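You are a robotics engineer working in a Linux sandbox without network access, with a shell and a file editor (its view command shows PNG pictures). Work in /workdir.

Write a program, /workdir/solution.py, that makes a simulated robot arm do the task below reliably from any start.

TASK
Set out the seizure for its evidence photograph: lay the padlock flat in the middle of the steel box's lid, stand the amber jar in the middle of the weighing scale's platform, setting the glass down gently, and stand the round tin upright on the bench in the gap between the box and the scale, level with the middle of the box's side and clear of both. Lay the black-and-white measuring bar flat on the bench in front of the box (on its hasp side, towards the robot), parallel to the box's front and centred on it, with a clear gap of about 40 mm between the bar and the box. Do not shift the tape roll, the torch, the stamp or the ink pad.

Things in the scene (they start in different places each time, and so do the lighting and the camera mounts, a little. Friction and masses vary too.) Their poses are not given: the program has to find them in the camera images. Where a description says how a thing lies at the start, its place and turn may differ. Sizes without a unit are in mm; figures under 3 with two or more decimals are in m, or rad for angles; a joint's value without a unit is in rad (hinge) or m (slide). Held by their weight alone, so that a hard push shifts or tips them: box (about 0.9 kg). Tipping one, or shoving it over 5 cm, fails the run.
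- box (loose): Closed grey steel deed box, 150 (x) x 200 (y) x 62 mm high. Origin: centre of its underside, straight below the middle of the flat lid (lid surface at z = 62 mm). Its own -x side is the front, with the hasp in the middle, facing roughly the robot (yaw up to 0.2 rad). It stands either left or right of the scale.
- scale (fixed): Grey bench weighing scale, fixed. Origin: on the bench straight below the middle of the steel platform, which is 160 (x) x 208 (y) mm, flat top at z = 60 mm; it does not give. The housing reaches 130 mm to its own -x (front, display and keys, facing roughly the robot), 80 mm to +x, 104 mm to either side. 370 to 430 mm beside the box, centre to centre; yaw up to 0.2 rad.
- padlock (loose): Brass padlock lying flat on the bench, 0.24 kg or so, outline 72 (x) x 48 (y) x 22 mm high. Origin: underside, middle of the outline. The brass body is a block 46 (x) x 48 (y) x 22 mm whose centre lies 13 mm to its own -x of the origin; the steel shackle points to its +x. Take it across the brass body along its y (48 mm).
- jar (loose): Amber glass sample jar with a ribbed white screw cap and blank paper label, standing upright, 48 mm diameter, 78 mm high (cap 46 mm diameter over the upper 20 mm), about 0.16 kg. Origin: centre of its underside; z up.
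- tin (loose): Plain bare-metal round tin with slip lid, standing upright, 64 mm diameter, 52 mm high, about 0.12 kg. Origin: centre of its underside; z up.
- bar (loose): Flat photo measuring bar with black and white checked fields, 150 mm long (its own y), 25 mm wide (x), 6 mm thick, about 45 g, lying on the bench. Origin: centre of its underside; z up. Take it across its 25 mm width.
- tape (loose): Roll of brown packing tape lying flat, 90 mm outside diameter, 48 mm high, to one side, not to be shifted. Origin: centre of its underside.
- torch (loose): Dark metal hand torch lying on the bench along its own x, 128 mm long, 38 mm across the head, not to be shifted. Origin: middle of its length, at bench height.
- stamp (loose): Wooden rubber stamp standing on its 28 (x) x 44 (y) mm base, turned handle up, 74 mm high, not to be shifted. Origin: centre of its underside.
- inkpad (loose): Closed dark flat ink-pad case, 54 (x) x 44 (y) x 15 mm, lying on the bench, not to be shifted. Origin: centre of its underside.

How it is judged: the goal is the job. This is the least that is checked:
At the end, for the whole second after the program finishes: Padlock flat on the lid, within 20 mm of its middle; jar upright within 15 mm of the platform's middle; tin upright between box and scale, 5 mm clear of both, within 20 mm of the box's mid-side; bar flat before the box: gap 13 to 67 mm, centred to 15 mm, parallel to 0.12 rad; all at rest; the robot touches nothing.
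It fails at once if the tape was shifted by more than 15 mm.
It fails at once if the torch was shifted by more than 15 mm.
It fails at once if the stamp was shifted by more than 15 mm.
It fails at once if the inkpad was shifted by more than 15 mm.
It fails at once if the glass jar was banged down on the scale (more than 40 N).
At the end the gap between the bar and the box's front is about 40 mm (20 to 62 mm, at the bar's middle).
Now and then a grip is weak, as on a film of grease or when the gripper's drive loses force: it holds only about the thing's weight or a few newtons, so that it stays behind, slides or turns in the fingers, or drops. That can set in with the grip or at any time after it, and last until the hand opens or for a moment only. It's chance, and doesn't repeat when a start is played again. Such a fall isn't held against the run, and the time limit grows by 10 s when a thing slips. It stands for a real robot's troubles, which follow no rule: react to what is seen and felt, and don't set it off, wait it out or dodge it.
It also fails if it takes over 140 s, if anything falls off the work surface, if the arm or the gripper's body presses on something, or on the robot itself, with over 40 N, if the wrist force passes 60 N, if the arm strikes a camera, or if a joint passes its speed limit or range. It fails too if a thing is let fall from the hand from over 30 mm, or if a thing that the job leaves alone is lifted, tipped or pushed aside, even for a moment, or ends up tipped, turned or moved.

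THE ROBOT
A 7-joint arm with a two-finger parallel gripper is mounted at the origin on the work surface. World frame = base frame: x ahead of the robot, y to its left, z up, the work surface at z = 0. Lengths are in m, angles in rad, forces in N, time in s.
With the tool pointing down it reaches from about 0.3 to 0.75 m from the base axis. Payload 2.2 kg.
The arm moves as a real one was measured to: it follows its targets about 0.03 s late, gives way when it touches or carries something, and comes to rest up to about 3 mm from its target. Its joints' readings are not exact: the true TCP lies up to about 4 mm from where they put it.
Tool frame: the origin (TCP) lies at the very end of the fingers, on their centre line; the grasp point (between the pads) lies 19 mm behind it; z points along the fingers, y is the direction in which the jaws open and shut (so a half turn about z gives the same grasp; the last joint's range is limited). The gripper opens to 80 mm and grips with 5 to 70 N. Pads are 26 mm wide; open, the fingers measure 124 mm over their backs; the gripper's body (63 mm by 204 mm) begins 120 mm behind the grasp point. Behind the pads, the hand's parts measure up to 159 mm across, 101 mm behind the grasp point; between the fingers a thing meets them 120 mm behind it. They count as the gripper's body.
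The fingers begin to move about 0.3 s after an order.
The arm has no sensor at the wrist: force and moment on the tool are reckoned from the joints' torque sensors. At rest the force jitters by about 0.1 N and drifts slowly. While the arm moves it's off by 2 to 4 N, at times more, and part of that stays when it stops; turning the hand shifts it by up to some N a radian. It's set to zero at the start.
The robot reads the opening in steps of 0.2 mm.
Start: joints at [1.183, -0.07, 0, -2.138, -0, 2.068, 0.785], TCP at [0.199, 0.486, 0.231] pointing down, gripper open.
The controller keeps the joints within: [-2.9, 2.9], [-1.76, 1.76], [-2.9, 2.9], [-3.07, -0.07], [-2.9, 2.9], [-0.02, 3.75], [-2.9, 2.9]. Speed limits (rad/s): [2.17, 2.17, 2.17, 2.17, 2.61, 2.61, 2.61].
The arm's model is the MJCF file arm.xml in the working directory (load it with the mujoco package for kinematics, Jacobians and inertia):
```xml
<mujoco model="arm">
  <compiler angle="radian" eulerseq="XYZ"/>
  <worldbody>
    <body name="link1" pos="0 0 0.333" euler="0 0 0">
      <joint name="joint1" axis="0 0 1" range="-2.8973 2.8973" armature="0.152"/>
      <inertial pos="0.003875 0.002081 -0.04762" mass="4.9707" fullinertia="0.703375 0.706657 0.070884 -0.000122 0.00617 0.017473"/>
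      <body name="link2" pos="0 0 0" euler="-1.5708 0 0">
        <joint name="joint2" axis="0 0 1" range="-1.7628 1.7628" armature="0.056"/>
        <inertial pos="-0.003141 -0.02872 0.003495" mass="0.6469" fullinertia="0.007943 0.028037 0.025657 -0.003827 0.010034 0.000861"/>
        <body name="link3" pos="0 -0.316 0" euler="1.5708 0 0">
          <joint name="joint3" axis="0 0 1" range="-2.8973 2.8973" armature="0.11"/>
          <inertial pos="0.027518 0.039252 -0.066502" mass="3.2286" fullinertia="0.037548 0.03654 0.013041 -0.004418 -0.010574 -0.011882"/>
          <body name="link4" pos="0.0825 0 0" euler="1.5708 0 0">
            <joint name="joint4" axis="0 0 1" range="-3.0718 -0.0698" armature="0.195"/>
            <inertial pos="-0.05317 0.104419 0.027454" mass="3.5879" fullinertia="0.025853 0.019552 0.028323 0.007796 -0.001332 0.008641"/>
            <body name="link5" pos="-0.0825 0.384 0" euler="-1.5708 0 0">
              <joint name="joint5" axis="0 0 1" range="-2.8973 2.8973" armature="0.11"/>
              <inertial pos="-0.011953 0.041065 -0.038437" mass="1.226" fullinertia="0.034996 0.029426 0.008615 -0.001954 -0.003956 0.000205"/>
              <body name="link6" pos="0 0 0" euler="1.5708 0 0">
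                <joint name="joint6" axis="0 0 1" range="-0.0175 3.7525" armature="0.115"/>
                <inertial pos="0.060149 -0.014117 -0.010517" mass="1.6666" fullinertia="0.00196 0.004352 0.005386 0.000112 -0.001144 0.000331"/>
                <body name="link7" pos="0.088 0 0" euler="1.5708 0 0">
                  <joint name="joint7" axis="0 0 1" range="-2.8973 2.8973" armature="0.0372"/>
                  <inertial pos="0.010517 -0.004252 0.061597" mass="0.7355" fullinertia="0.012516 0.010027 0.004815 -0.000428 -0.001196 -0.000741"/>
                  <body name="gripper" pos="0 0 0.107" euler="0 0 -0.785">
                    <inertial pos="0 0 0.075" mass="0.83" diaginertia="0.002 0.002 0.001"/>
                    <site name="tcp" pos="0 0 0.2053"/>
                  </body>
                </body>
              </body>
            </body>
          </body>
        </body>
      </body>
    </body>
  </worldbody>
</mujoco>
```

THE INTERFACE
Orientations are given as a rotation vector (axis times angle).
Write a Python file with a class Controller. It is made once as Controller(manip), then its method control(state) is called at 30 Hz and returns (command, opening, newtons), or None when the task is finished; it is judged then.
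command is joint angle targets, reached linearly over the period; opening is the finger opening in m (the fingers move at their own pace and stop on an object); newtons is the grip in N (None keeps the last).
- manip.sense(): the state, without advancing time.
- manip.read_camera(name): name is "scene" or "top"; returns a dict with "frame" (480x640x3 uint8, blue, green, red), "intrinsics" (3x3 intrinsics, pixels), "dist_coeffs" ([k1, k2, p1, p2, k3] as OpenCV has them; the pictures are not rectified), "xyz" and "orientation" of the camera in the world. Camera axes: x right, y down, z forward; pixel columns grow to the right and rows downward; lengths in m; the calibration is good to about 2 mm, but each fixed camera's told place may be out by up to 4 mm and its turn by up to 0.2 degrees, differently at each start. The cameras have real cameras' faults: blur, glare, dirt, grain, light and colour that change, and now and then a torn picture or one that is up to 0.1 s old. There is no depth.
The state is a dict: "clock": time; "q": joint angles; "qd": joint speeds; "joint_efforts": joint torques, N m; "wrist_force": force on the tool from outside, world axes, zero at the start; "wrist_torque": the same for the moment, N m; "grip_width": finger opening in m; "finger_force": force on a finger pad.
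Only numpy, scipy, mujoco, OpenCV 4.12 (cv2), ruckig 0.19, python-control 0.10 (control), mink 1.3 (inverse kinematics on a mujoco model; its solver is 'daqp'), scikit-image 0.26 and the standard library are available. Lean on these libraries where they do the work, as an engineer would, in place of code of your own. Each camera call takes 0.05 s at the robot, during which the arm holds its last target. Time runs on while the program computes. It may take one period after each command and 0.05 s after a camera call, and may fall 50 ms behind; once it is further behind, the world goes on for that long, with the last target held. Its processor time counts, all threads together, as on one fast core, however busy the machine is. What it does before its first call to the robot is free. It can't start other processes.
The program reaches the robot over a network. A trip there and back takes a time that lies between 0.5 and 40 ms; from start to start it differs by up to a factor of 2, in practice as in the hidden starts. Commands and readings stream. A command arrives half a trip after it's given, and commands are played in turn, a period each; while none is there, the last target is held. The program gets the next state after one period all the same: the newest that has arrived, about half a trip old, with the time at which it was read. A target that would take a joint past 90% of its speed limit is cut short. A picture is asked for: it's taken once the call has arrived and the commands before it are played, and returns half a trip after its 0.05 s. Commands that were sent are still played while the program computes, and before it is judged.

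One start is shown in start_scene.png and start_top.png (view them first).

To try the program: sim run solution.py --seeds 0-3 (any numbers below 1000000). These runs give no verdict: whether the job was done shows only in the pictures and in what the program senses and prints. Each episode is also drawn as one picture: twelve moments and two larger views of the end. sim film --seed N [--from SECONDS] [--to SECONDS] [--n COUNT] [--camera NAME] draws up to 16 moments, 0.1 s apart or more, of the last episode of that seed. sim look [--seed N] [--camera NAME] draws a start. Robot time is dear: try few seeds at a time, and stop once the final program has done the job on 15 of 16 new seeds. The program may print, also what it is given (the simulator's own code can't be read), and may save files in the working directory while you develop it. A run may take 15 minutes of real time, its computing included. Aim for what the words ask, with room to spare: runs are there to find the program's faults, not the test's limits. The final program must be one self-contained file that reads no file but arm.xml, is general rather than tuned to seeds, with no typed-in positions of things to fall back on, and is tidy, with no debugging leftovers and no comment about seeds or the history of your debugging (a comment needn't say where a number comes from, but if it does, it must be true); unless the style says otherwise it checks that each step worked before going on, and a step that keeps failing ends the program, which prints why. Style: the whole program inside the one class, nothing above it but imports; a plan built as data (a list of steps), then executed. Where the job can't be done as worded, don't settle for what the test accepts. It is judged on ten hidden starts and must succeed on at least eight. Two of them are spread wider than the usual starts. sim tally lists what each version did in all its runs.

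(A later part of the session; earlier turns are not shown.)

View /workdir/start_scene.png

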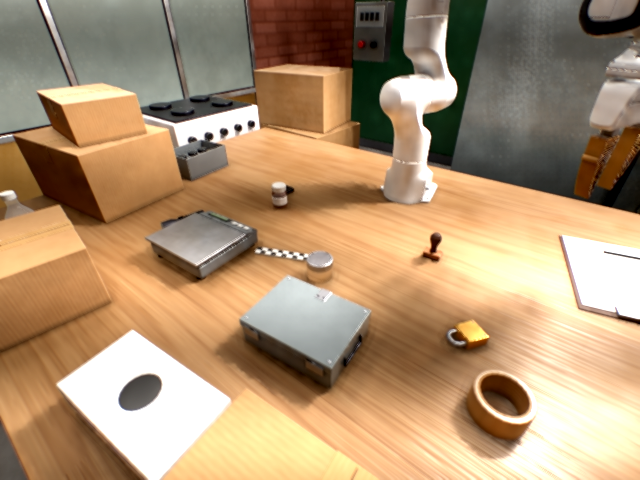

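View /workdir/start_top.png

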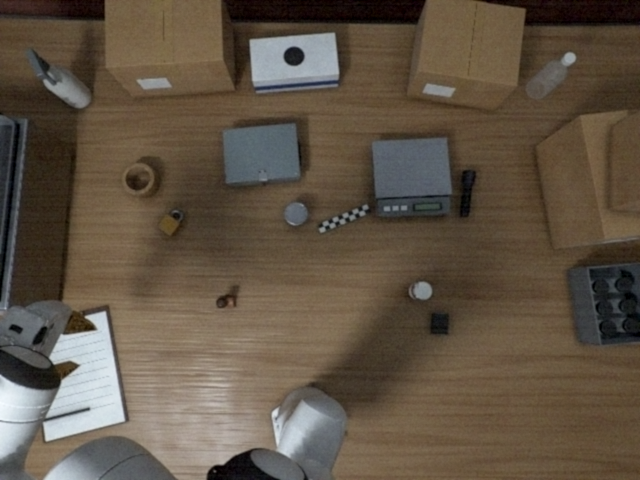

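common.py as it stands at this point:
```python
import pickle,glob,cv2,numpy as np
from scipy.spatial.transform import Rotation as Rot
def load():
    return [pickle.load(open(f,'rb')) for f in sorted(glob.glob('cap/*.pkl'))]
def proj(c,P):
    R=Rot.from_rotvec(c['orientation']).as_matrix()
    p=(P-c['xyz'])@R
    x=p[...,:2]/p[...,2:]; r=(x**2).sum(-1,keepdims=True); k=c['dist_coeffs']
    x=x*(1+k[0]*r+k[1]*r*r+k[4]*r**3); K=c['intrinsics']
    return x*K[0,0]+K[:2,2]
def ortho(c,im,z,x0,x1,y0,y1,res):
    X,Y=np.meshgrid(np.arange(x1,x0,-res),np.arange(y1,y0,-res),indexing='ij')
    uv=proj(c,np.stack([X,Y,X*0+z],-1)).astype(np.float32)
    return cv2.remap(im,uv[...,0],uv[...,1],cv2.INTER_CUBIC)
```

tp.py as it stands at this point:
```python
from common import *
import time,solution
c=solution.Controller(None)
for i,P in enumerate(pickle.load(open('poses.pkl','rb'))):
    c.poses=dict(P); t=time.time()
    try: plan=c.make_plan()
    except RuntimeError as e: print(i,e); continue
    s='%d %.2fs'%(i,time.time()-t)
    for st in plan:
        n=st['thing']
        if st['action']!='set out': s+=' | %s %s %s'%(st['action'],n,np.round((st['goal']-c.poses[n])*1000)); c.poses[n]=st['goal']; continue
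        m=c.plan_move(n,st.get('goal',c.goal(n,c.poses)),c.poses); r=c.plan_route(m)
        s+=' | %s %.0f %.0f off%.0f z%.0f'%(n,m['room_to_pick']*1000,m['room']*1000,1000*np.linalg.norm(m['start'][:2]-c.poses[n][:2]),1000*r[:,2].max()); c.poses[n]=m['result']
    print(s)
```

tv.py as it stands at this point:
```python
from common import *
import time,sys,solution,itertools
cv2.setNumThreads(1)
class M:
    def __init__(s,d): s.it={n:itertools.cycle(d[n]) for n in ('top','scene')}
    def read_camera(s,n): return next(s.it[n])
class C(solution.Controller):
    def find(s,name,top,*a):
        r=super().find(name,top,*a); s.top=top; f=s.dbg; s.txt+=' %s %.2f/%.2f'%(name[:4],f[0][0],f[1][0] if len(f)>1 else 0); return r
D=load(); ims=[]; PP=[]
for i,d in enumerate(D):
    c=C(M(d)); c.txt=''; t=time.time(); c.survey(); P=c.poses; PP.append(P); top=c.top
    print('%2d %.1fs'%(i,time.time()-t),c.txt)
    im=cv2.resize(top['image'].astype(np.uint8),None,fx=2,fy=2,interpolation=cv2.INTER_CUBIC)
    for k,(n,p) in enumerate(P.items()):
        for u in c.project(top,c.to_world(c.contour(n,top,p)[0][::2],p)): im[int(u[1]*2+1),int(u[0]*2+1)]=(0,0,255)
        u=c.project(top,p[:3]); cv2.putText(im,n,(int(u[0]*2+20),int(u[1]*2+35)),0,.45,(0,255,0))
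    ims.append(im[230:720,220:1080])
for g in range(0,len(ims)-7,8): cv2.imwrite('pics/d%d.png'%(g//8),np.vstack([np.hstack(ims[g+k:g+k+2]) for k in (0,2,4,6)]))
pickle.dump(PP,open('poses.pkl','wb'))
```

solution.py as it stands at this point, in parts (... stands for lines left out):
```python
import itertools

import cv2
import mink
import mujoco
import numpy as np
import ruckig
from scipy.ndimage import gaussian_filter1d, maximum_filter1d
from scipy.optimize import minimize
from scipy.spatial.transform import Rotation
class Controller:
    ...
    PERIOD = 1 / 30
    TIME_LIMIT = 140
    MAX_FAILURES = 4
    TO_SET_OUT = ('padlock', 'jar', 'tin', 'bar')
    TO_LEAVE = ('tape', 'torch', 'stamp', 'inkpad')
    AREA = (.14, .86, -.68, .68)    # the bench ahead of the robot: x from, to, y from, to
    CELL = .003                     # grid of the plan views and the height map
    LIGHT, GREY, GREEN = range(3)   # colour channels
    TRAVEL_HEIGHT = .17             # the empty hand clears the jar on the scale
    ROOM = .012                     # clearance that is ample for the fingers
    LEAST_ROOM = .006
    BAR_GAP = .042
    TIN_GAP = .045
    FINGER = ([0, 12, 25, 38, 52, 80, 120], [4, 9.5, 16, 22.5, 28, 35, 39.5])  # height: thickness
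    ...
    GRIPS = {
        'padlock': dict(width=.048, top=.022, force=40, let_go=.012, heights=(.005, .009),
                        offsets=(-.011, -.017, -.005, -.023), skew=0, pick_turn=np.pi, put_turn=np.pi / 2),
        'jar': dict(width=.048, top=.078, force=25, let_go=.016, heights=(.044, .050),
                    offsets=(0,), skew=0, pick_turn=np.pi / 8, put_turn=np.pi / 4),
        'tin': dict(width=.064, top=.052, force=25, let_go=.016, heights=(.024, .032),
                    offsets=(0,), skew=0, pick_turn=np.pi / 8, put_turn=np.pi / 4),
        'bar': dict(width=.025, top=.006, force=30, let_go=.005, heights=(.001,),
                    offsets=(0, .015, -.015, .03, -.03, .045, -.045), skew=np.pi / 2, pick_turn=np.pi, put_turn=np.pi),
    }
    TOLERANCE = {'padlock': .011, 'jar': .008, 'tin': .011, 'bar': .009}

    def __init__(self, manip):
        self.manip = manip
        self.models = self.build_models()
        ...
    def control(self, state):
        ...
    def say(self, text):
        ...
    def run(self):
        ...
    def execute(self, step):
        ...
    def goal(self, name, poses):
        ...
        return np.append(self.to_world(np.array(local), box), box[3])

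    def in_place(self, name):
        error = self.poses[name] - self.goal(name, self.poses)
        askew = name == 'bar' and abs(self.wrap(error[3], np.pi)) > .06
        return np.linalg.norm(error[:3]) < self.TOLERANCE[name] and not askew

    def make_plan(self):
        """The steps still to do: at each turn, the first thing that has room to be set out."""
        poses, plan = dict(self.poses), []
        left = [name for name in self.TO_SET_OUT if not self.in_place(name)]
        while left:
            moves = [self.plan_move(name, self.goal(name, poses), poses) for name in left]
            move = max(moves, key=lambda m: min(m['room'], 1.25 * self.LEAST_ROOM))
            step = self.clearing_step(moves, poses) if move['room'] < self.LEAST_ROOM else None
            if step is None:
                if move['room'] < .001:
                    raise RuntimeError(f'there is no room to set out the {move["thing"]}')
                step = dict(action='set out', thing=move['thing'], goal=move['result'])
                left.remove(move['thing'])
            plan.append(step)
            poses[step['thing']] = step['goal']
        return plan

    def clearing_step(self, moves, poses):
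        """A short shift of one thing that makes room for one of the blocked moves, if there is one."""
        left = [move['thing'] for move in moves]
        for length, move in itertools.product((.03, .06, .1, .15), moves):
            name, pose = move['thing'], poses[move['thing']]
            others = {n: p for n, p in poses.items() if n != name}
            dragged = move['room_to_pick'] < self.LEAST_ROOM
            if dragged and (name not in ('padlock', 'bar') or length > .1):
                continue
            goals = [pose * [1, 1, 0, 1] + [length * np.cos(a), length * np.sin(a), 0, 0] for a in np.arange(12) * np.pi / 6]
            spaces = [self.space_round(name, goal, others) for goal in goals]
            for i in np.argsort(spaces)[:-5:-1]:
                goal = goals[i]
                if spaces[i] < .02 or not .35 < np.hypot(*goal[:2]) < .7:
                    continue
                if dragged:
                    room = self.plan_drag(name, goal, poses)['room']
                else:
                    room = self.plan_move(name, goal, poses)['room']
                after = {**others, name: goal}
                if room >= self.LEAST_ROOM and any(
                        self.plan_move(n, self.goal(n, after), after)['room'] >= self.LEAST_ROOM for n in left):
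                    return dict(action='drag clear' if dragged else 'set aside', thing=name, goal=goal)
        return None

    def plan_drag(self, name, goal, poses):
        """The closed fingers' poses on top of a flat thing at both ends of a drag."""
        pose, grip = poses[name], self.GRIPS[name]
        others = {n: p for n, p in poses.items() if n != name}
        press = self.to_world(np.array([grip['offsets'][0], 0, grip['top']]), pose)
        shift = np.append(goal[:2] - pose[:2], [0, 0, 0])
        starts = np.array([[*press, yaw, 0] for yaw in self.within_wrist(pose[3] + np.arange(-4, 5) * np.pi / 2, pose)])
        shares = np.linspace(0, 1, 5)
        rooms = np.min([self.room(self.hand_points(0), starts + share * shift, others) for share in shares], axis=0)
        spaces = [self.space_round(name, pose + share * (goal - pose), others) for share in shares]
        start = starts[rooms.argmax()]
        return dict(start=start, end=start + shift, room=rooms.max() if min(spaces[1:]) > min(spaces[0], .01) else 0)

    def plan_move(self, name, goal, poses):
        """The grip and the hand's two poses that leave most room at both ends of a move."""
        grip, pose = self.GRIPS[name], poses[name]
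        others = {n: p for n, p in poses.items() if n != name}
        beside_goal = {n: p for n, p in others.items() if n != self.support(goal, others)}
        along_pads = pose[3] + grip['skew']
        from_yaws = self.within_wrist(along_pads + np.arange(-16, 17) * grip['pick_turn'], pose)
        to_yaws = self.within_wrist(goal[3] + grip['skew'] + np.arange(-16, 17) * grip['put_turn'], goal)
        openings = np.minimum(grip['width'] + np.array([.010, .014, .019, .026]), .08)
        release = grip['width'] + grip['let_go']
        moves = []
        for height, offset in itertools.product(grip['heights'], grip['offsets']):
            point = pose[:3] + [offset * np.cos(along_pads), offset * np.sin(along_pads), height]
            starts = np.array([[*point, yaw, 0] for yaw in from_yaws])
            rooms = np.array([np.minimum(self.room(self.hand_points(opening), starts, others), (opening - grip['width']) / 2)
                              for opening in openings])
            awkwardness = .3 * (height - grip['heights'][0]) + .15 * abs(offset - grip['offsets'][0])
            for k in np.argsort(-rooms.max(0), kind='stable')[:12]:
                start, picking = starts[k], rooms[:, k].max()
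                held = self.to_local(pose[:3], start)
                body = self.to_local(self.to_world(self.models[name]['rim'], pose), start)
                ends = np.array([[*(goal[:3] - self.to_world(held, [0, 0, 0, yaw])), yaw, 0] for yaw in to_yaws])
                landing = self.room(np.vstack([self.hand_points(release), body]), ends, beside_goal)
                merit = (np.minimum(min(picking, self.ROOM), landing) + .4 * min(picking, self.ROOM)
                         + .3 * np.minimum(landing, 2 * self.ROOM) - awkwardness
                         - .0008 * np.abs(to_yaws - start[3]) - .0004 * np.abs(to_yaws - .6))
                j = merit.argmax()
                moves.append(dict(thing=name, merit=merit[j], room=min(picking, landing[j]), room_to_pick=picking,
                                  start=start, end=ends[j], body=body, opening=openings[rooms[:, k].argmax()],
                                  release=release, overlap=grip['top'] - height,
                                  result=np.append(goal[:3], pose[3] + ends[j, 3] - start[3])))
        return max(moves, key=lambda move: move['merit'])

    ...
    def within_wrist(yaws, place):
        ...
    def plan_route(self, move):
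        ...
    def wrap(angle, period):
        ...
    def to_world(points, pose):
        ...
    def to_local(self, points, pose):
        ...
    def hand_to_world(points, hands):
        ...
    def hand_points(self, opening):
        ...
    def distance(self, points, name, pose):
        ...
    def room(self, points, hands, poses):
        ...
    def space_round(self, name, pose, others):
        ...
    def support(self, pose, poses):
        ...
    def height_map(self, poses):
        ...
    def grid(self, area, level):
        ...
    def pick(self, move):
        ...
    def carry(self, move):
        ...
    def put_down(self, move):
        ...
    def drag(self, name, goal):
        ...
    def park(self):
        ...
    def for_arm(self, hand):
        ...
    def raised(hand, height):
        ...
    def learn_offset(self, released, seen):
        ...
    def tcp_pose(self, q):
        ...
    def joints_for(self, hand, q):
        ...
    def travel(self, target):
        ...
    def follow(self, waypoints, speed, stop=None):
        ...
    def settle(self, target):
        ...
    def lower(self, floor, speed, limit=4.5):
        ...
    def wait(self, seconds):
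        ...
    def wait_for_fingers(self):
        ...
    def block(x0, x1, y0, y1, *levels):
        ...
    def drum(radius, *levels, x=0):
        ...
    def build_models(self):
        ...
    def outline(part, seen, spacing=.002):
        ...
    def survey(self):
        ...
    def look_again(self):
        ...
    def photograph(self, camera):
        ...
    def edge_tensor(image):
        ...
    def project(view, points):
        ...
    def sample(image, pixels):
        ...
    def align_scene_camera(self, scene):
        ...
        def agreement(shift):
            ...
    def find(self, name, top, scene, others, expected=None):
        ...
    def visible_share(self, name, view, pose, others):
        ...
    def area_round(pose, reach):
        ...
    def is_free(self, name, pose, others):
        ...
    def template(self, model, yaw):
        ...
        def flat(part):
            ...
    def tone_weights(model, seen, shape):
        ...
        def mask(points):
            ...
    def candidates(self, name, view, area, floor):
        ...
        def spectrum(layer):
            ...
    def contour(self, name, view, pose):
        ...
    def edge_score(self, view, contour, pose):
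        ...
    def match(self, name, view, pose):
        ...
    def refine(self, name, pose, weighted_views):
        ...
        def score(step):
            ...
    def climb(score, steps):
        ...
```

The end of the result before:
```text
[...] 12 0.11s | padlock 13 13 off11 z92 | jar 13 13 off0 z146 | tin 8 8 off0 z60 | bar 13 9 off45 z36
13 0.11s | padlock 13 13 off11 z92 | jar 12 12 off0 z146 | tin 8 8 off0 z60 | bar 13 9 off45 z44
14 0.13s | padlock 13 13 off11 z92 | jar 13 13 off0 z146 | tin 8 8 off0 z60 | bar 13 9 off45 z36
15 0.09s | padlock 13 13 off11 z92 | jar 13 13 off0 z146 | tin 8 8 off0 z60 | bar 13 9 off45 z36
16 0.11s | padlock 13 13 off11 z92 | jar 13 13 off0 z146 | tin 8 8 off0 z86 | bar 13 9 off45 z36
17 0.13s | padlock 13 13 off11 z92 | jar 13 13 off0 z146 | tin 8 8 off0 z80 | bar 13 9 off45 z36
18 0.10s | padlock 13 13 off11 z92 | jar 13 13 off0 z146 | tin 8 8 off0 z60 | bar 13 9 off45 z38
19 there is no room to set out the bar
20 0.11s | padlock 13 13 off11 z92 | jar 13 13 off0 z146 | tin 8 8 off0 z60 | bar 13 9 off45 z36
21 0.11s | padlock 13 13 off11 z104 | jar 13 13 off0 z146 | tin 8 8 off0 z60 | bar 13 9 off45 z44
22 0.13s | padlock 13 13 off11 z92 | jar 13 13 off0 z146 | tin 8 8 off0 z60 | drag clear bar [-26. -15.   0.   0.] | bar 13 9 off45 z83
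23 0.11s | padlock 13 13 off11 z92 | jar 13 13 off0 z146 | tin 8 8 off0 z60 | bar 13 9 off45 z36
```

```bash
cd /workdir; export OMP_NUM_THREADS=1; python - <<'E'
from common import *
import solution
np.set_printoptions(precision=3,suppress=True)
c=solution.Controller(None)
PP=pickle.load(open('poses.pkl','rb'))
for i,P in enumerate(PP):
    print(i,[ '%s %.0f'%(n,1000*c.space_round(n,P[n],{k:v for k,v in P.items() if k!=n})) for n in c.TO_SET_OUT])
P=PP[19]; print(P)
for a in np.arange(12)*np.pi/6:
    g=P['bar']+[.06*np.cos(a),.06*np.sin(a),0,0]; print(a,c.space_round('bar',g,{k:v for k,v in P.items() if k!='bar'}),c.plan_drag('bar',g,P)['room'])
E
```

View /workdir/pics/d2.png

```text
0 ['padlock 80', 'jar 117', 'tin 45', 'bar 51']
1 ['padlock 104', 'jar 34', 'tin 110', 'bar 51']
2 ['padlock 32', 'jar 39', 'tin 47', 'bar 35']
3 ['padlock 72', 'jar 62', 'tin 51', 'bar 117']
4 ['padlock 70', 'jar 38', 'tin 31', 'bar 20']
5 ['padlock 42', 'jar 72', 'tin 115', 'bar 44']
6 ['padlock 22', 'jar 38', 'tin 87', 'bar 74']
7 ['padlock 42', 'jar 34', 'tin 65', 'bar 27']
8 ['padlock 54', 'jar 110', 'tin 56', 'bar 70']
9 ['padlock 38', 'jar 49', 'tin 55', 'bar 42']
10 ['padlock 54', 'jar 61', 'tin 64', 'bar 75']
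11 ['padlock 102', 'jar 37', 'tin 27', 'bar 37']
12 ['padlock 58', 'jar 115', 'tin 35', 'bar 42']
13 ['padlock 42', 'jar 24', 'tin 42', 'bar 43']
14 ['padlock 60', 'jar 77', 'tin 75', 'bar 74']
15 ['padlock 26', 'jar 89', 'tin 111', 'bar 93']
16 ['padlock 36', 'jar 73', 'tin 28', 'bar 37']
17 ['padlock 66', 'jar 44', 'tin 31', 'bar 42']
18 ['padlock 48', 'jar 87', 'tin 31', 'bar 36']
19 ['padlock 70', 'jar 31', 'tin 43', 'bar -8']
20 ['padlock 27', 'jar 40', 'tin 40', 'bar 83']
21 ['padlock 83', 'jar 49', 'tin 81', 'bar 38']
22 ['padlock 45', 'jar 53', 'tin 44', 'bar 33']
23 ['padlock 91', 'jar 26', 'tin 77', 'bar 19']
{'scale': array([0.586, 0.141, 0.   , 0.029]), 'box': array([ 0.581, -0.264,  0.   , -0.177]), 'bar': array([0.487, 0.025, 0.   , 1.315]), 'tin': array([ 0.378, -0.197,  0.   ,  0.   ]), 'jar': array([ 0.324, -0.279,  0.   ,  0.   ]), 'padlock': array([ 0.423,  0.364,  0.   , -2.65 ]), 'torch': array([ 0.54 , -0.461,  0.   , -0.017]), 'inkpad': array([ 0.321, -0.357,  0.   , -0.255]), 'tape': array([0.546, 0.454, 0.   , 0.   ]), 'stamp': array([0.329, 0.237, 0.   , 0.   ])}
0.0 -0.020016255963041615 0
0.5235987755982988 -0.043434864734755295 0
1.0471975511965976 -0.05594060072308391 0
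1.5707963267948966 -0.05471930108178533 0
2.0943951023931953 -0.04275455285660389 0
2.6179938779914944 -0.020157306850111426 0
3.141592653589793 0.00350276596153198 -0.009727461682291771
3.665191429188092 0.030687984185942197 -0.009727461682291771
4.1887902047863905 0.04637693672877185 -0.009727461682291771
4.71238898038469 0.046315311758182535 -0.009727461682291771
5.235987755982989 0.031049098132557365 -0.009727461682291771
5.759586531581287 0.007481819572364115 -0.009727461682291771
```

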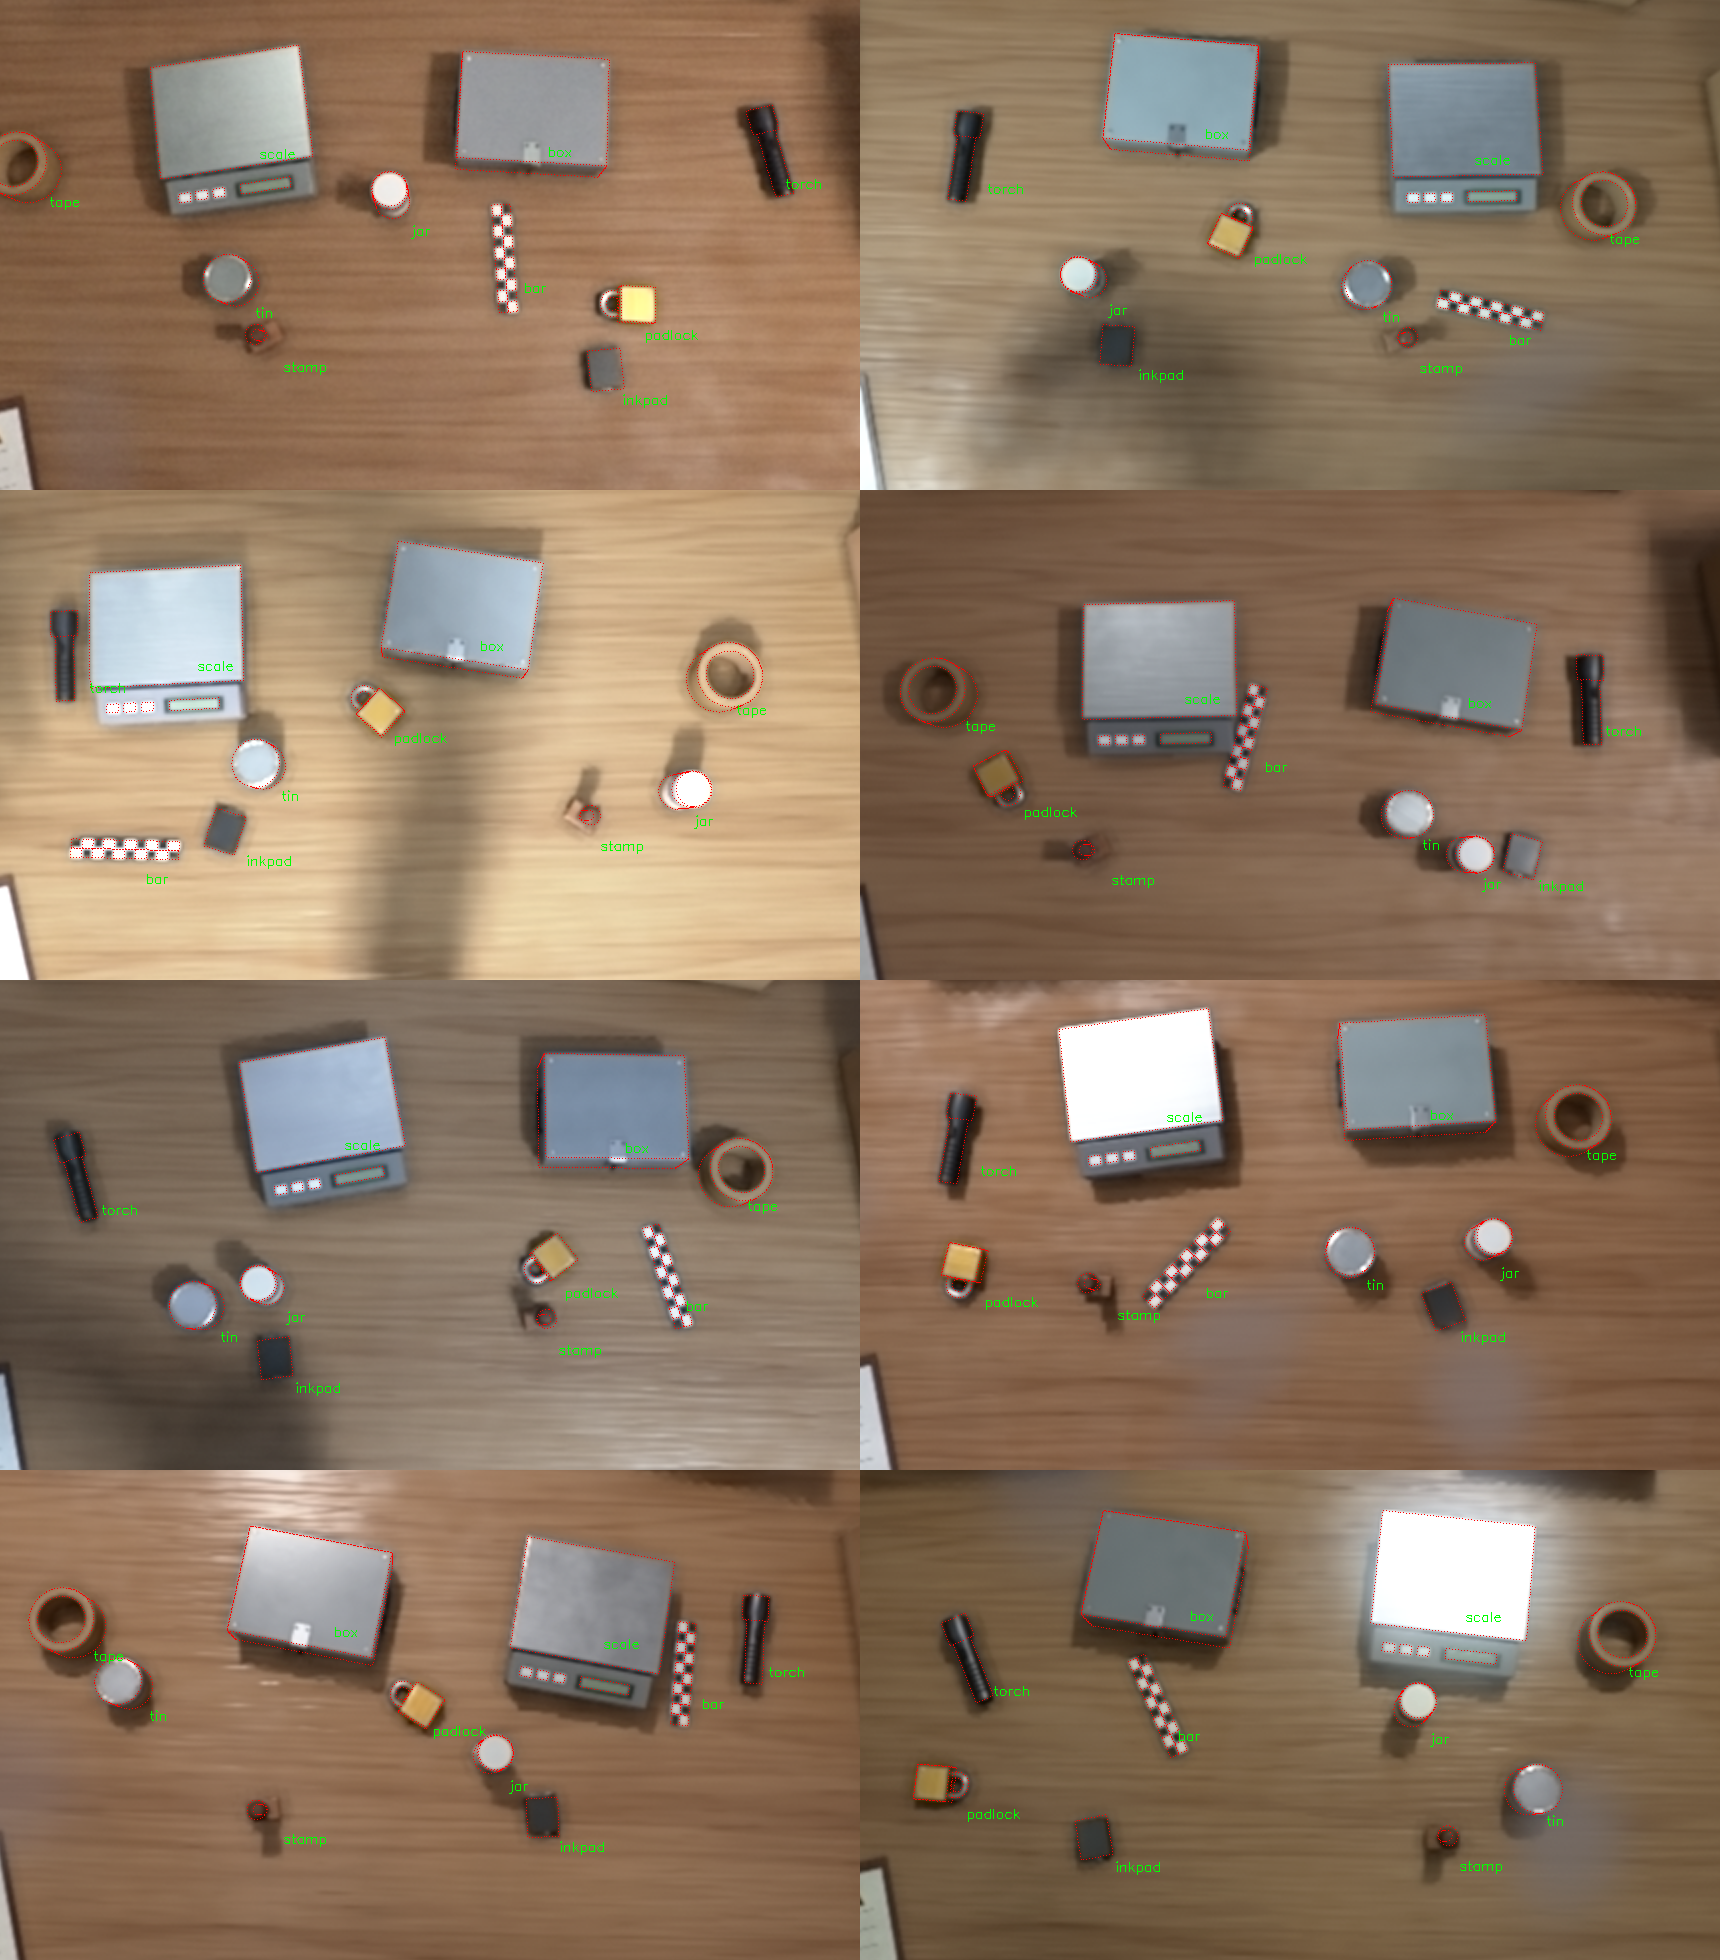

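```bash
cd /workdir; cat > edlib.py <<'E'
s=open('solution.py').read()
def rep(a,b,new):
    global s
    i=s.index(a); j=s.index(b,i); s=s[:i]+new+s[j:]
def sub(a,b):
    global s
    assert s.count(a)==1,(a,s.count(a)); s=s.replace(a,b)
def save(): open('solution.py','w').write(s)
E
cat > ed2.py <<'E'
from edlib import *
sub("import itertools\n","import functools\nimport itertools\n")
rep("    def make_plan(self","    def plan_move",'''    def make_plan(self):
        """The steps still to do, in the order that leaves the fingers most room."""
        left = [name for name in self.TO_SET_OUT if not self.in_place(name)]

        @functools.cache
        def room(name, done):
            poses = {**self.poses, **{other: self.goal(other, self.poses) for other in done}}
            return min(self.plan_move(name, self.goal(name, poses), poses)['room'], 1.25 * self.LEAST_ROOM)

        order = max(itertools.permutations(left),
                    key=lambda order: round(sum(room(name, frozenset(order[:i])) for i, name in enumerate(order)), 4))
        poses, plan = dict(self.poses), []
        for i, name in enumerate(order):
            move = self.plan_move(name, self.goal(name, poses), poses)
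            if move['room'] < self.LEAST_ROOM and (step := self.clearing_step(move, order[i:], poses)):
                plan.append(step)
                poses[step['thing']] = step['goal']
            elif move['room'] < 0 and not plan:
                raise RuntimeError(f'there is no room to set out the {name}')
            plan.append(dict(action='set out', thing=name))
            poses[name] = self.goal(name, poses)
        return plan

    def clearing_step(self, blocked, left, poses):
        """A short shift of one of the things left that makes room for a blocked move, if there is one."""
        for length, name in itertools.product((.03, .06, .1, .15), left):
            pose, others = poses[name], {n: p for n, p in poses.items() if n != name}
            dragged = name == blocked['thing']
            if dragged and (name not in ('padlock', 'bar') or blocked['room_to_pick'] >= self.LEAST_ROOM):
                continue
            goals = [pose * [1, 1, 0, 1] + [length * np.cos(a), length * np.sin(a), 0, 0] for a in np.arange(12) * np.pi / 6]
            spaces = [self.space_round(name, goal, others) for goal in goals]
            for i in np.argsort(spaces)[::-1][:6]:
                goal, after = goals[i], {**others, name: goals[i]}
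                if (spaces[i] > .025 and .35 < np.hypot(*goal[:2]) < .7
                        and (self.plan_drag if dragged else self.plan_move)(name, goal, poses)['room'] >= self.LEAST_ROOM
                        and self.plan_move(blocked['thing'], blocked['result'], after)['room'] >= self.LEAST_ROOM):
                    return dict(action='drag clear' if dragged else 'set aside', thing=name, goal=goal)
        return None

    def plan_drag(self, name, goal, poses):
        """The closed fingers' poses on top of a flat thing at both ends of a drag."""
        pose, grip = poses[name], self.GRIPS[name]
        others = {n: p for n, p in poses.items() if n != name}
        frame = pose + [0, 0, 0, grip['skew']]
        yaws = self.within_wrist(pose[3] + np.arange(-4, 5) * np.pi / 2, pose)
        starts = np.array([[*self.to_world(np.array([offset, 0, grip['top']]), frame), yaw, 0]
                           for offset in grip['offsets'] for yaw in yaws])
        shift = np.append(goal[:2] - pose[:2], [0, 0, 0])
        shares = np.linspace(0, 1, 7)
        rooms = np.min([self.room(self.hand_points(0), starts + share * shift, others) for share in shares], axis=0)
        spaces = [self.space_round(name, pose + share * (goal - pose), others) for share in shares]
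        way_is_free = min(spaces[1:]) > min(spaces[0], self.ROOM) and goal[2] == pose[2]
        best = np.minimum(rooms, self.ROOM).argmax()
        return dict(start=starts[best], end=starts[best] + shift, room=rooms[best] if way_is_free else -np.inf)

''')
sub("offsets=(0, .015, -.015, .03, -.03, .045, -.045), skew=np.pi / 2, pick_turn","offsets=(0, .015, -.015, .03, -.03, .045, -.045, .06, -.06),\n                    skew=np.pi / 2, pick_turn")
save()
E
python ed2.py; export OMP_NUM_THREADS=1; python tp.py | grep -v "^[0-9]* ....s | padlock.*jar.*tin[^|]*| bar[^|]*$"
cat > devtail.py <<'E'

import pickle, time, os
Base = Controller
class Rec:
    def __init__(s, m): s.m=m; s.shots=[]
    def read_camera(s,n):
        c=s.m.read_camera(n); s.shots.append((n,c)); return c
class Controller(Base):
    def __init__(s, manip):
        super().__init__(Rec(manip)); s.log=[]; s.looks=[]; s.txt=''; s.phase=''; s.tag=str(time.time_ns())
    def control(s, st):
        r=super().control(st)
        s.log.append((s.phase,st['clock'],*s.hand,*st['wrist_force'],st['grip_width'],st['finger_force'],s.opening,*st['q'],*st['wrist_torque']))
        if r is None:
            print('tag',s.tag); pickle.dump((s.log,s.manip.shots,s.looks),open('logs/%s.pkl'%s.tag,'wb'))
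        return r
    def find(s,name,*a,**k):
        r=super().find(name,*a,**k); f=s.dbg; s.txt+=' %s %.2f/%.2f'%(name[:4],f[0][0],f[1][0] if len(f)>1 else 0); return r
    def survey(s):
        super().survey(); s.looks.append((None,dict(s.poses))); s.txt=''
    def look_again(s,*a):
        b=dict(s.poses); super().look_again(*a); s.looks.append((b,dict(s.poses)))
    def execute(s,step):
        s.thing=step['thing']; s.note=''
        r=yield from super().execute(step)
        n=step['thing']; e=s.poses[n]-s.goal(n,s.poses)
        print('      ',n,'err',np.round(e[:3]*1000,1),round(s.wrap(e[3],np.pi),3),'off',np.round(s.offset*1000,1),'box',np.round((s.poses['box']-s.looks[0][1]['box'])[:2]*1000,1),s.note,'|',s.txt); s.txt=''
        return r
    def pick(s,m):
        s.phase='pick '+s.thing; r=yield from super().pick(m); s.note+=' w%.1f f%.0f'%(s.state['grip_width']*1000,s.state['finger_force']); return r
    def carry(s,m):
        s.phase='carry '+s.thing; n=len(s.log); r=yield from super().carry(m); s.note+=' fmin%.0f w%.1f'%(min(l[11] for l in s.log[n:]),s.state['grip_width']*1000); return r
    def put_down(s,m):
        s.phase='put '+s.thing; n=len(s.log); r=yield from super().put_down(m); s.note+=' dz%.1f F%.1f'%((s.hand[2]-m['end'][2])*1000,max(l[9] for l in s.log[n:])); return r
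    def drag(s,*a):
        s.phase='drag '+s.thing; return (yield from super().drag(*a))
    def park(s):
        s.phase='park'; return (yield from super().park())
E
mkdir -p logs; cat solution.py devtail.py > dev.py; time sim run dev.py --seeds 0-3
```

```text
19 0.60s | padlock 13 13 off11 z104 | jar 13 13 off0 z146 | tin 8 8 off0 z60 | drag clear bar [-30. -52.   0.   0.] | bar 13 9 off45 z36
22 0.55s | padlock 13 13 off11 z92 | jar 13 13 off0 z146 | tin 8 8 off0 z60 | drag clear bar [-26. -15.   0.   0.] | bar 13 9 off45 z83
seed 0: stopped at 90.36 s: the program stopped with an error, or used up its computing time (90.36 s, 7.95 s of it while the program computed)
  peaks (forces smoothed over 0.04 s; joint_speed as a share of its limit): {'wrist_N': 6.05, 'joint_speed': 0.68}
  printed:
    Traceback (most recent call last):
      File "/workdir/dev.py", line 850, in control
        print('tag',s.tag); pickle.dump((s.log,s.manip.shots,s.looks),open('logs/%s.pkl'%s.tag,'wb'))
                            ~~~~~~~~~~~^^^^^^^^^^^^^^^^^^^^^^^^^^^^^^^^^^^^^^^^^^^^^^^^^^^^^^^^^^^^^^
    OSError: [Errno 27] File too large
       0.0 s  plan: set out padlock, set out jar, set out tin, set out bar
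           padlock err [-0.9  0.1  0. ] -1.554 off [ 1.  -0.2] box [-0.7  0. ]  w45.8 f40 fmin40 w45.8 dz0.5 F5.3 |  box 1.42/0.66 padl 1.21/1.20 jar 2.01/2.01 tin 1.56/1.56 bar 1.16/1.16
      14.3 s  set out padlock: done
           jar err [-0.3 -0.5  0. ] -0.098 off [1.1 0.3] box [-0.7 -0. ]  w45.3 f25 fmin25 w45.3 dz0.2 F4.0 |  box 1.40/0.65 padl 1.18/1.18 jar 1.50/1.49 tin 1.58/1.58 bar 1.15/1.15
      30.7 s  set out jar: done
           tin err [-1.2 -0.   0. ] 0.194 off [1.2 0.3] box [-0.7 -0.1]  w61.8 f25 fmin10 w61.2 dz3.3 F4.7 |  box 1.41/0.52 padl 1.18/1.18 jar 1.52/1.52 tin 1.75/1.75 bar 1.17/1.17
      46.3 s  set out tin: done
           bar err [-112.4 -485.7    0. ] 1.023 off [1.2 0.3] box [-0.7 -0.1]  w19.7 f30 |  box 1.42/0.53 padl 1.18/1.18 jar 1.53/1.53 tin 1.75/1.75 bar 1.17/1.17
      57.1 s  set out bar: the fingers closed to 20 mm
      57.1 s  plan: set out bar
           bar err [-112.4 -485.6    0. ] 1.021 off [1.2 0.3] box [-0.7 -0.1]  w19.7 f30 |  box 1.41/0.52 padl 1.20/1.19 jar 1.53/1.53 tin 1.75/1.75 bar 1.17/1.17
      67.8 s  set out bar: the fingers closed to 20 mm
      67.8 s  plan: set out bar
           bar err [-112.2 -485.4    0. ] 1.016 off [1.2 0.3] box [-0.7 -0.1]  w19.7 f30 |  box 1.42/0.53 padl 1.20/1.20 jar 1.53/1.53 tin 1.74/1.74 bar 1.17/1.17
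      79.0 s  set out bar: the fingers closed to 20 mm
      79.0 s  plan: set out bar
           bar err [-112.1 -485.4    0. ] 1.011 off [1.2 0.3] box [-0.7 -0.1]  w19.7 f30 |  box 1.42/0.51 padl 1.21/1.21 jar 1.49/1.49 tin 1.76/1.76 bar 1.16/1.15
      89.8 s  set out bar: the fingers closed to 20 mm
      89.8 s  giving up: the bar keeps failing, last: the fingers closed to 20 mm
    tag 1799218512659345702
seed 1: stopped at 90.99 s: the program stopped with an error, or used up its computing time (90.99 s, 7.14 s of it while the program computed)
  peaks (forces smoothed over 0.04 s; joint_speed as a share of its limit): {'wrist_N': 5.7, 'joint_speed': 0.68}
  printed:
    Traceback (most recent call last):
      File "/workdir/dev.py", line 850, in control
        print('tag',s.tag); pickle.dump((s.log,s.manip.shots,s.looks),open('logs/%s.pkl'%s.tag,'wb'))
                            ~~~~~~~~~~~^^^^^^^^^^^^^^^^^^^^^^^^^^^^^^^^^^^^^^^^^^^^^^^^^^^^^^^^^^^^^^
    OSError: [Errno 27] File too large
       0.0 s  plan: set out padlock, set out jar, set out tin, set out bar
           padlock err [-4.5  1.   0. ] 1.57 off [2.4 0.4] box [0.  0.3]  w45.8 f40 fmin19 w44.9 dz3.5 F3.5 |  box 1.39/0.45 padl 1.21/1.21 jar 1.54/1.54 tin 1.75/1.74 bar 1.31/1.31
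      15.2 s  set out padlock: done
           jar err [-5.2  1.6  0. ] 0.03 off [ 3.7 -2.7] box [0.  0.3]  w44.4 f25 fmin25 w44.4 dz0.9 F3.0 |  box 1.39/0.45 padl 1.21/1.21 jar 1.48/1.48 tin 1.75/1.75 bar 1.33/1.33
      33.2 s  set out jar: done
           tin err [-1.7  1.7  0. ] -0.181 off [ 3.9 -2.6] box [0.  0.2]  w61.2 f25 fmin25 w61.2 dz0.0 F6.6 |  box 1.37/0.66 padl 1.21/1.21 jar 1.48/1.47 tin 1.71/1.70 bar 1.33/1.33
      48.1 s  set out tin: done
           bar err [-192.9  575.5    0. ] 0.671 off [ 3.9 -2.6] box [0.  0.2]  w19.5 f30 |  box 1.37/0.66 padl 1.21/1.21 jar 1.47/1.47 tin 1.71/1.71 bar 1.31/1.31
      59.0 s  set out bar: the fingers closed to 20 mm
      59.0 s  plan: set out bar
           bar err [-192.6  575.8    0. ] 0.659 off [ 3.9 -2.6] box [0.  0.2]  w19.5 f30 |  box 1.37/0.66 padl 1.21/1.21 jar 1.47/1.47 tin 1.71/1.71 bar 1.31/1.31
      69.8 s  set out bar: the fingers closed to 20 mm
      69.8 s  plan: set out bar
           bar err [-192.1  576.     0. ] 0.647 off [ 3.9 -2.6] box [0.  0.2]  w19.5 f30 |  box 1.37/0.65 padl 1.21/1.21 jar 1.47/1.47 tin 1.70/1.70 bar 1.31/1.30
      80.1 s  set out bar: the fingers closed to 20 mm
      80.1 s  plan: set out bar
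           bar err [-191.4  576.2    0. ] 0.64 off [ 3.9 -2.6] box [-0.   0.2]  w19.5 f30 |  box 1.37/0.66 padl 1.21/1.21 jar 1.46/1.46 tin 1.70/1.70 bar 1.29/1.28
      90.5 s  set out bar: the fingers closed to 20 mm
      90.5 s  giving up: the bar keeps failing, last: the fingers closed to 20 mm
    tag 1799218512603465026
seed 2: ran (62.6 s, 5.28 s of it while the program computed)
  peaks (forces smoothed over 0.04 s; joint_speed as a share of its limit): {'wrist_N': 6.3, 'joint_speed': 0.68}
  printed:
       0.0 s  plan: set out padlock, set out jar, set out tin, set out bar
           padlock err [-0.8  0.7  0. ] -1.565 off [-0.  0.] box [0.3 0. ]  w45.8 f40 fmin40 w45.8 dz-0.1 F6.6 |  box 1.51/0.64 padl 1.30/1.30 jar 2.07/2.07 tin 1.70/1.70 bar 1.45/1.45
      13.8 s  set out padlock: done
           jar err [-2.3  1.5  0. ] 0.0 off [ 0.2 -1.3] box [ 0.2 -0.1]  w45.3 f25 fmin25 w45.3 dz0.5 F3.7 |  box 1.49/0.63 padl 1.30/1.30 jar 1.49/1.49 tin 1.61/1.61 bar 1.47/1.47
      30.1 s  set out jar: done
           tin err [-0.3 -0.3  0. ] 0.161 off [-0.3 -1.4] box [ 0.2 -0.1]  w61.8 f25 fmin25 w61.8 dz-1.2 F5.4 |  box 1.52/0.40 padl 1.30/1.30 jar 1.46/1.46 tin 1.93/1.93 bar 1.46/1.46
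      46.6 s  set out tin: done
           bar err [-1.1  0.4  0. ] -0.009 off [-0.3 -1.4] box [ 0.7 -0.3]  w22.2 f30 fmin30 w22.2 dz1.2 F12.8 |  box 1.37/0.40 padl 1.31/1.31 jar 1.46/1.46 tin 1.95/1.95 bar 1.39/1.39
      59.7 s  set out bar: done
      59.7 s  everything is set out
    tag 1799218512674058637
seed 3: ran (62.93 s, 5.39 s of it while the program computed)
  peaks (forces smoothed over 0.04 s; joint_speed as a share of its limit): {'wrist_N': 6.9, 'joint_speed': 0.68}
  printed:
       0.0 s  plan: set out padlock, set out jar, set out tin, set out bar
           padlock err [-0.1 -1.7  0. ] 0.011 off [-0.1  1.4] box [0.8 0.1]  w45.8 f40 fmin40 w45.8 dz-0.0 F9.5 |  box 1.20/0.38 padl 1.21/1.20 jar 1.97/1.97 tin 1.82/1.82 bar 1.13/1.13
      13.6 s  set out padlock: done
           jar err [-2.8 -2.6  0. ] 0.0 off [-0.6  1.6] box [0.8 0.1]  w45.3 f25 fmin25 w45.3 dz0.2 F1.6 |  box 1.20/0.38 padl 1.21/1.20 jar 0.87/0.56 tin 1.82/1.82 bar 1.13/1.13
      31.4 s  set out jar: done
           tin err [-0.4  2.4  0. ] -0.038 off [-0.4  1.6] box [0.8 0.2]  w61.8 f25 fmin25 w61.8 dz-0.8 F2.7 |  box 1.19/0.50 padl 1.21/1.21 jar 0.87/0.50 tin 1.60/1.60 bar 1.13/1.08
      46.3 s  set out tin: done
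           bar err [-0.1  0.2  0. ] -0.008 off [0.  1.7] box [-0.2  0.1]  w22.2 f30 fmin30 w22.2 dz0.6 F6.8 |  box 1.31/0.59 padl 1.23/1.22 jar 0.89/0.50 tin 1.61/1.61 bar 1.21/1.21
      60.2 s  set out bar: done
      60.2 s  everything is set out
    tag 1799218512777548946
seed 0 drawn, picture: /workdir/pics/film_30_0.png
seed 1 drawn, picture: /workdir/pics/film_30_1.png
seed 2 drawn, picture: /workdir/pics/film_30_2.png
seed 3 drawn, picture: /workdir/pics/film_30_3.png
4 run

real	1m46.780s
user	0m0.035s
sys	0m0.000s
```

View /workdir/pics/film_30_3.png

```bash
cd /workdir; cat > plotlog.py <<'E'
import pickle,sys,numpy as np,cv2
rows=[]
for tag in sys.argv[1:]:
    L=pickle.load(open('logs/%s.pkl'%tag,'rb'))[0]
    ph=[l[0] for l in L]; A=np.array([l[1:] for l in L]); t=A[:,0]
    W,H=1900,330; im=np.full((H,W,3),255,np.uint8); x=(t/t[-1]*(W-1))
    for v in range(-10,60,10): cv2.line(im,(0,int(H-50-v*4.5)),(W,int(H-50-v*4.5)),(225,225,225))
    for y,c in ((A[:,3]*250,(160,160,160)),(A[:,8],(0,0,255)),(A[:,9]*750,(255,0,0)),(A[:,10],(0,160,0)),(np.hypot(A[:,6],A[:,7]),(200,0,200))):
        cv2.polylines(im,[np.int32(np.c_[x,H-50-y*4.5])],False,c)
    for i in range(1,len(ph)):
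        if ph[i]!=ph[i-1]: cv2.line(im,(int(x[i]),0),(int(x[i]),H),(200,220,220)); cv2.putText(im,'%s %.0f'%(ph[i][:8],t[i]),(int(x[i]),H-5),0,.35,0)
    rows.append(im)
cv2.imwrite('pics/o.png',np.vstack(rows))
E
python plotlog.py 1799218512674058637 1799218512777548946
```

View /workdir/pics/o.png

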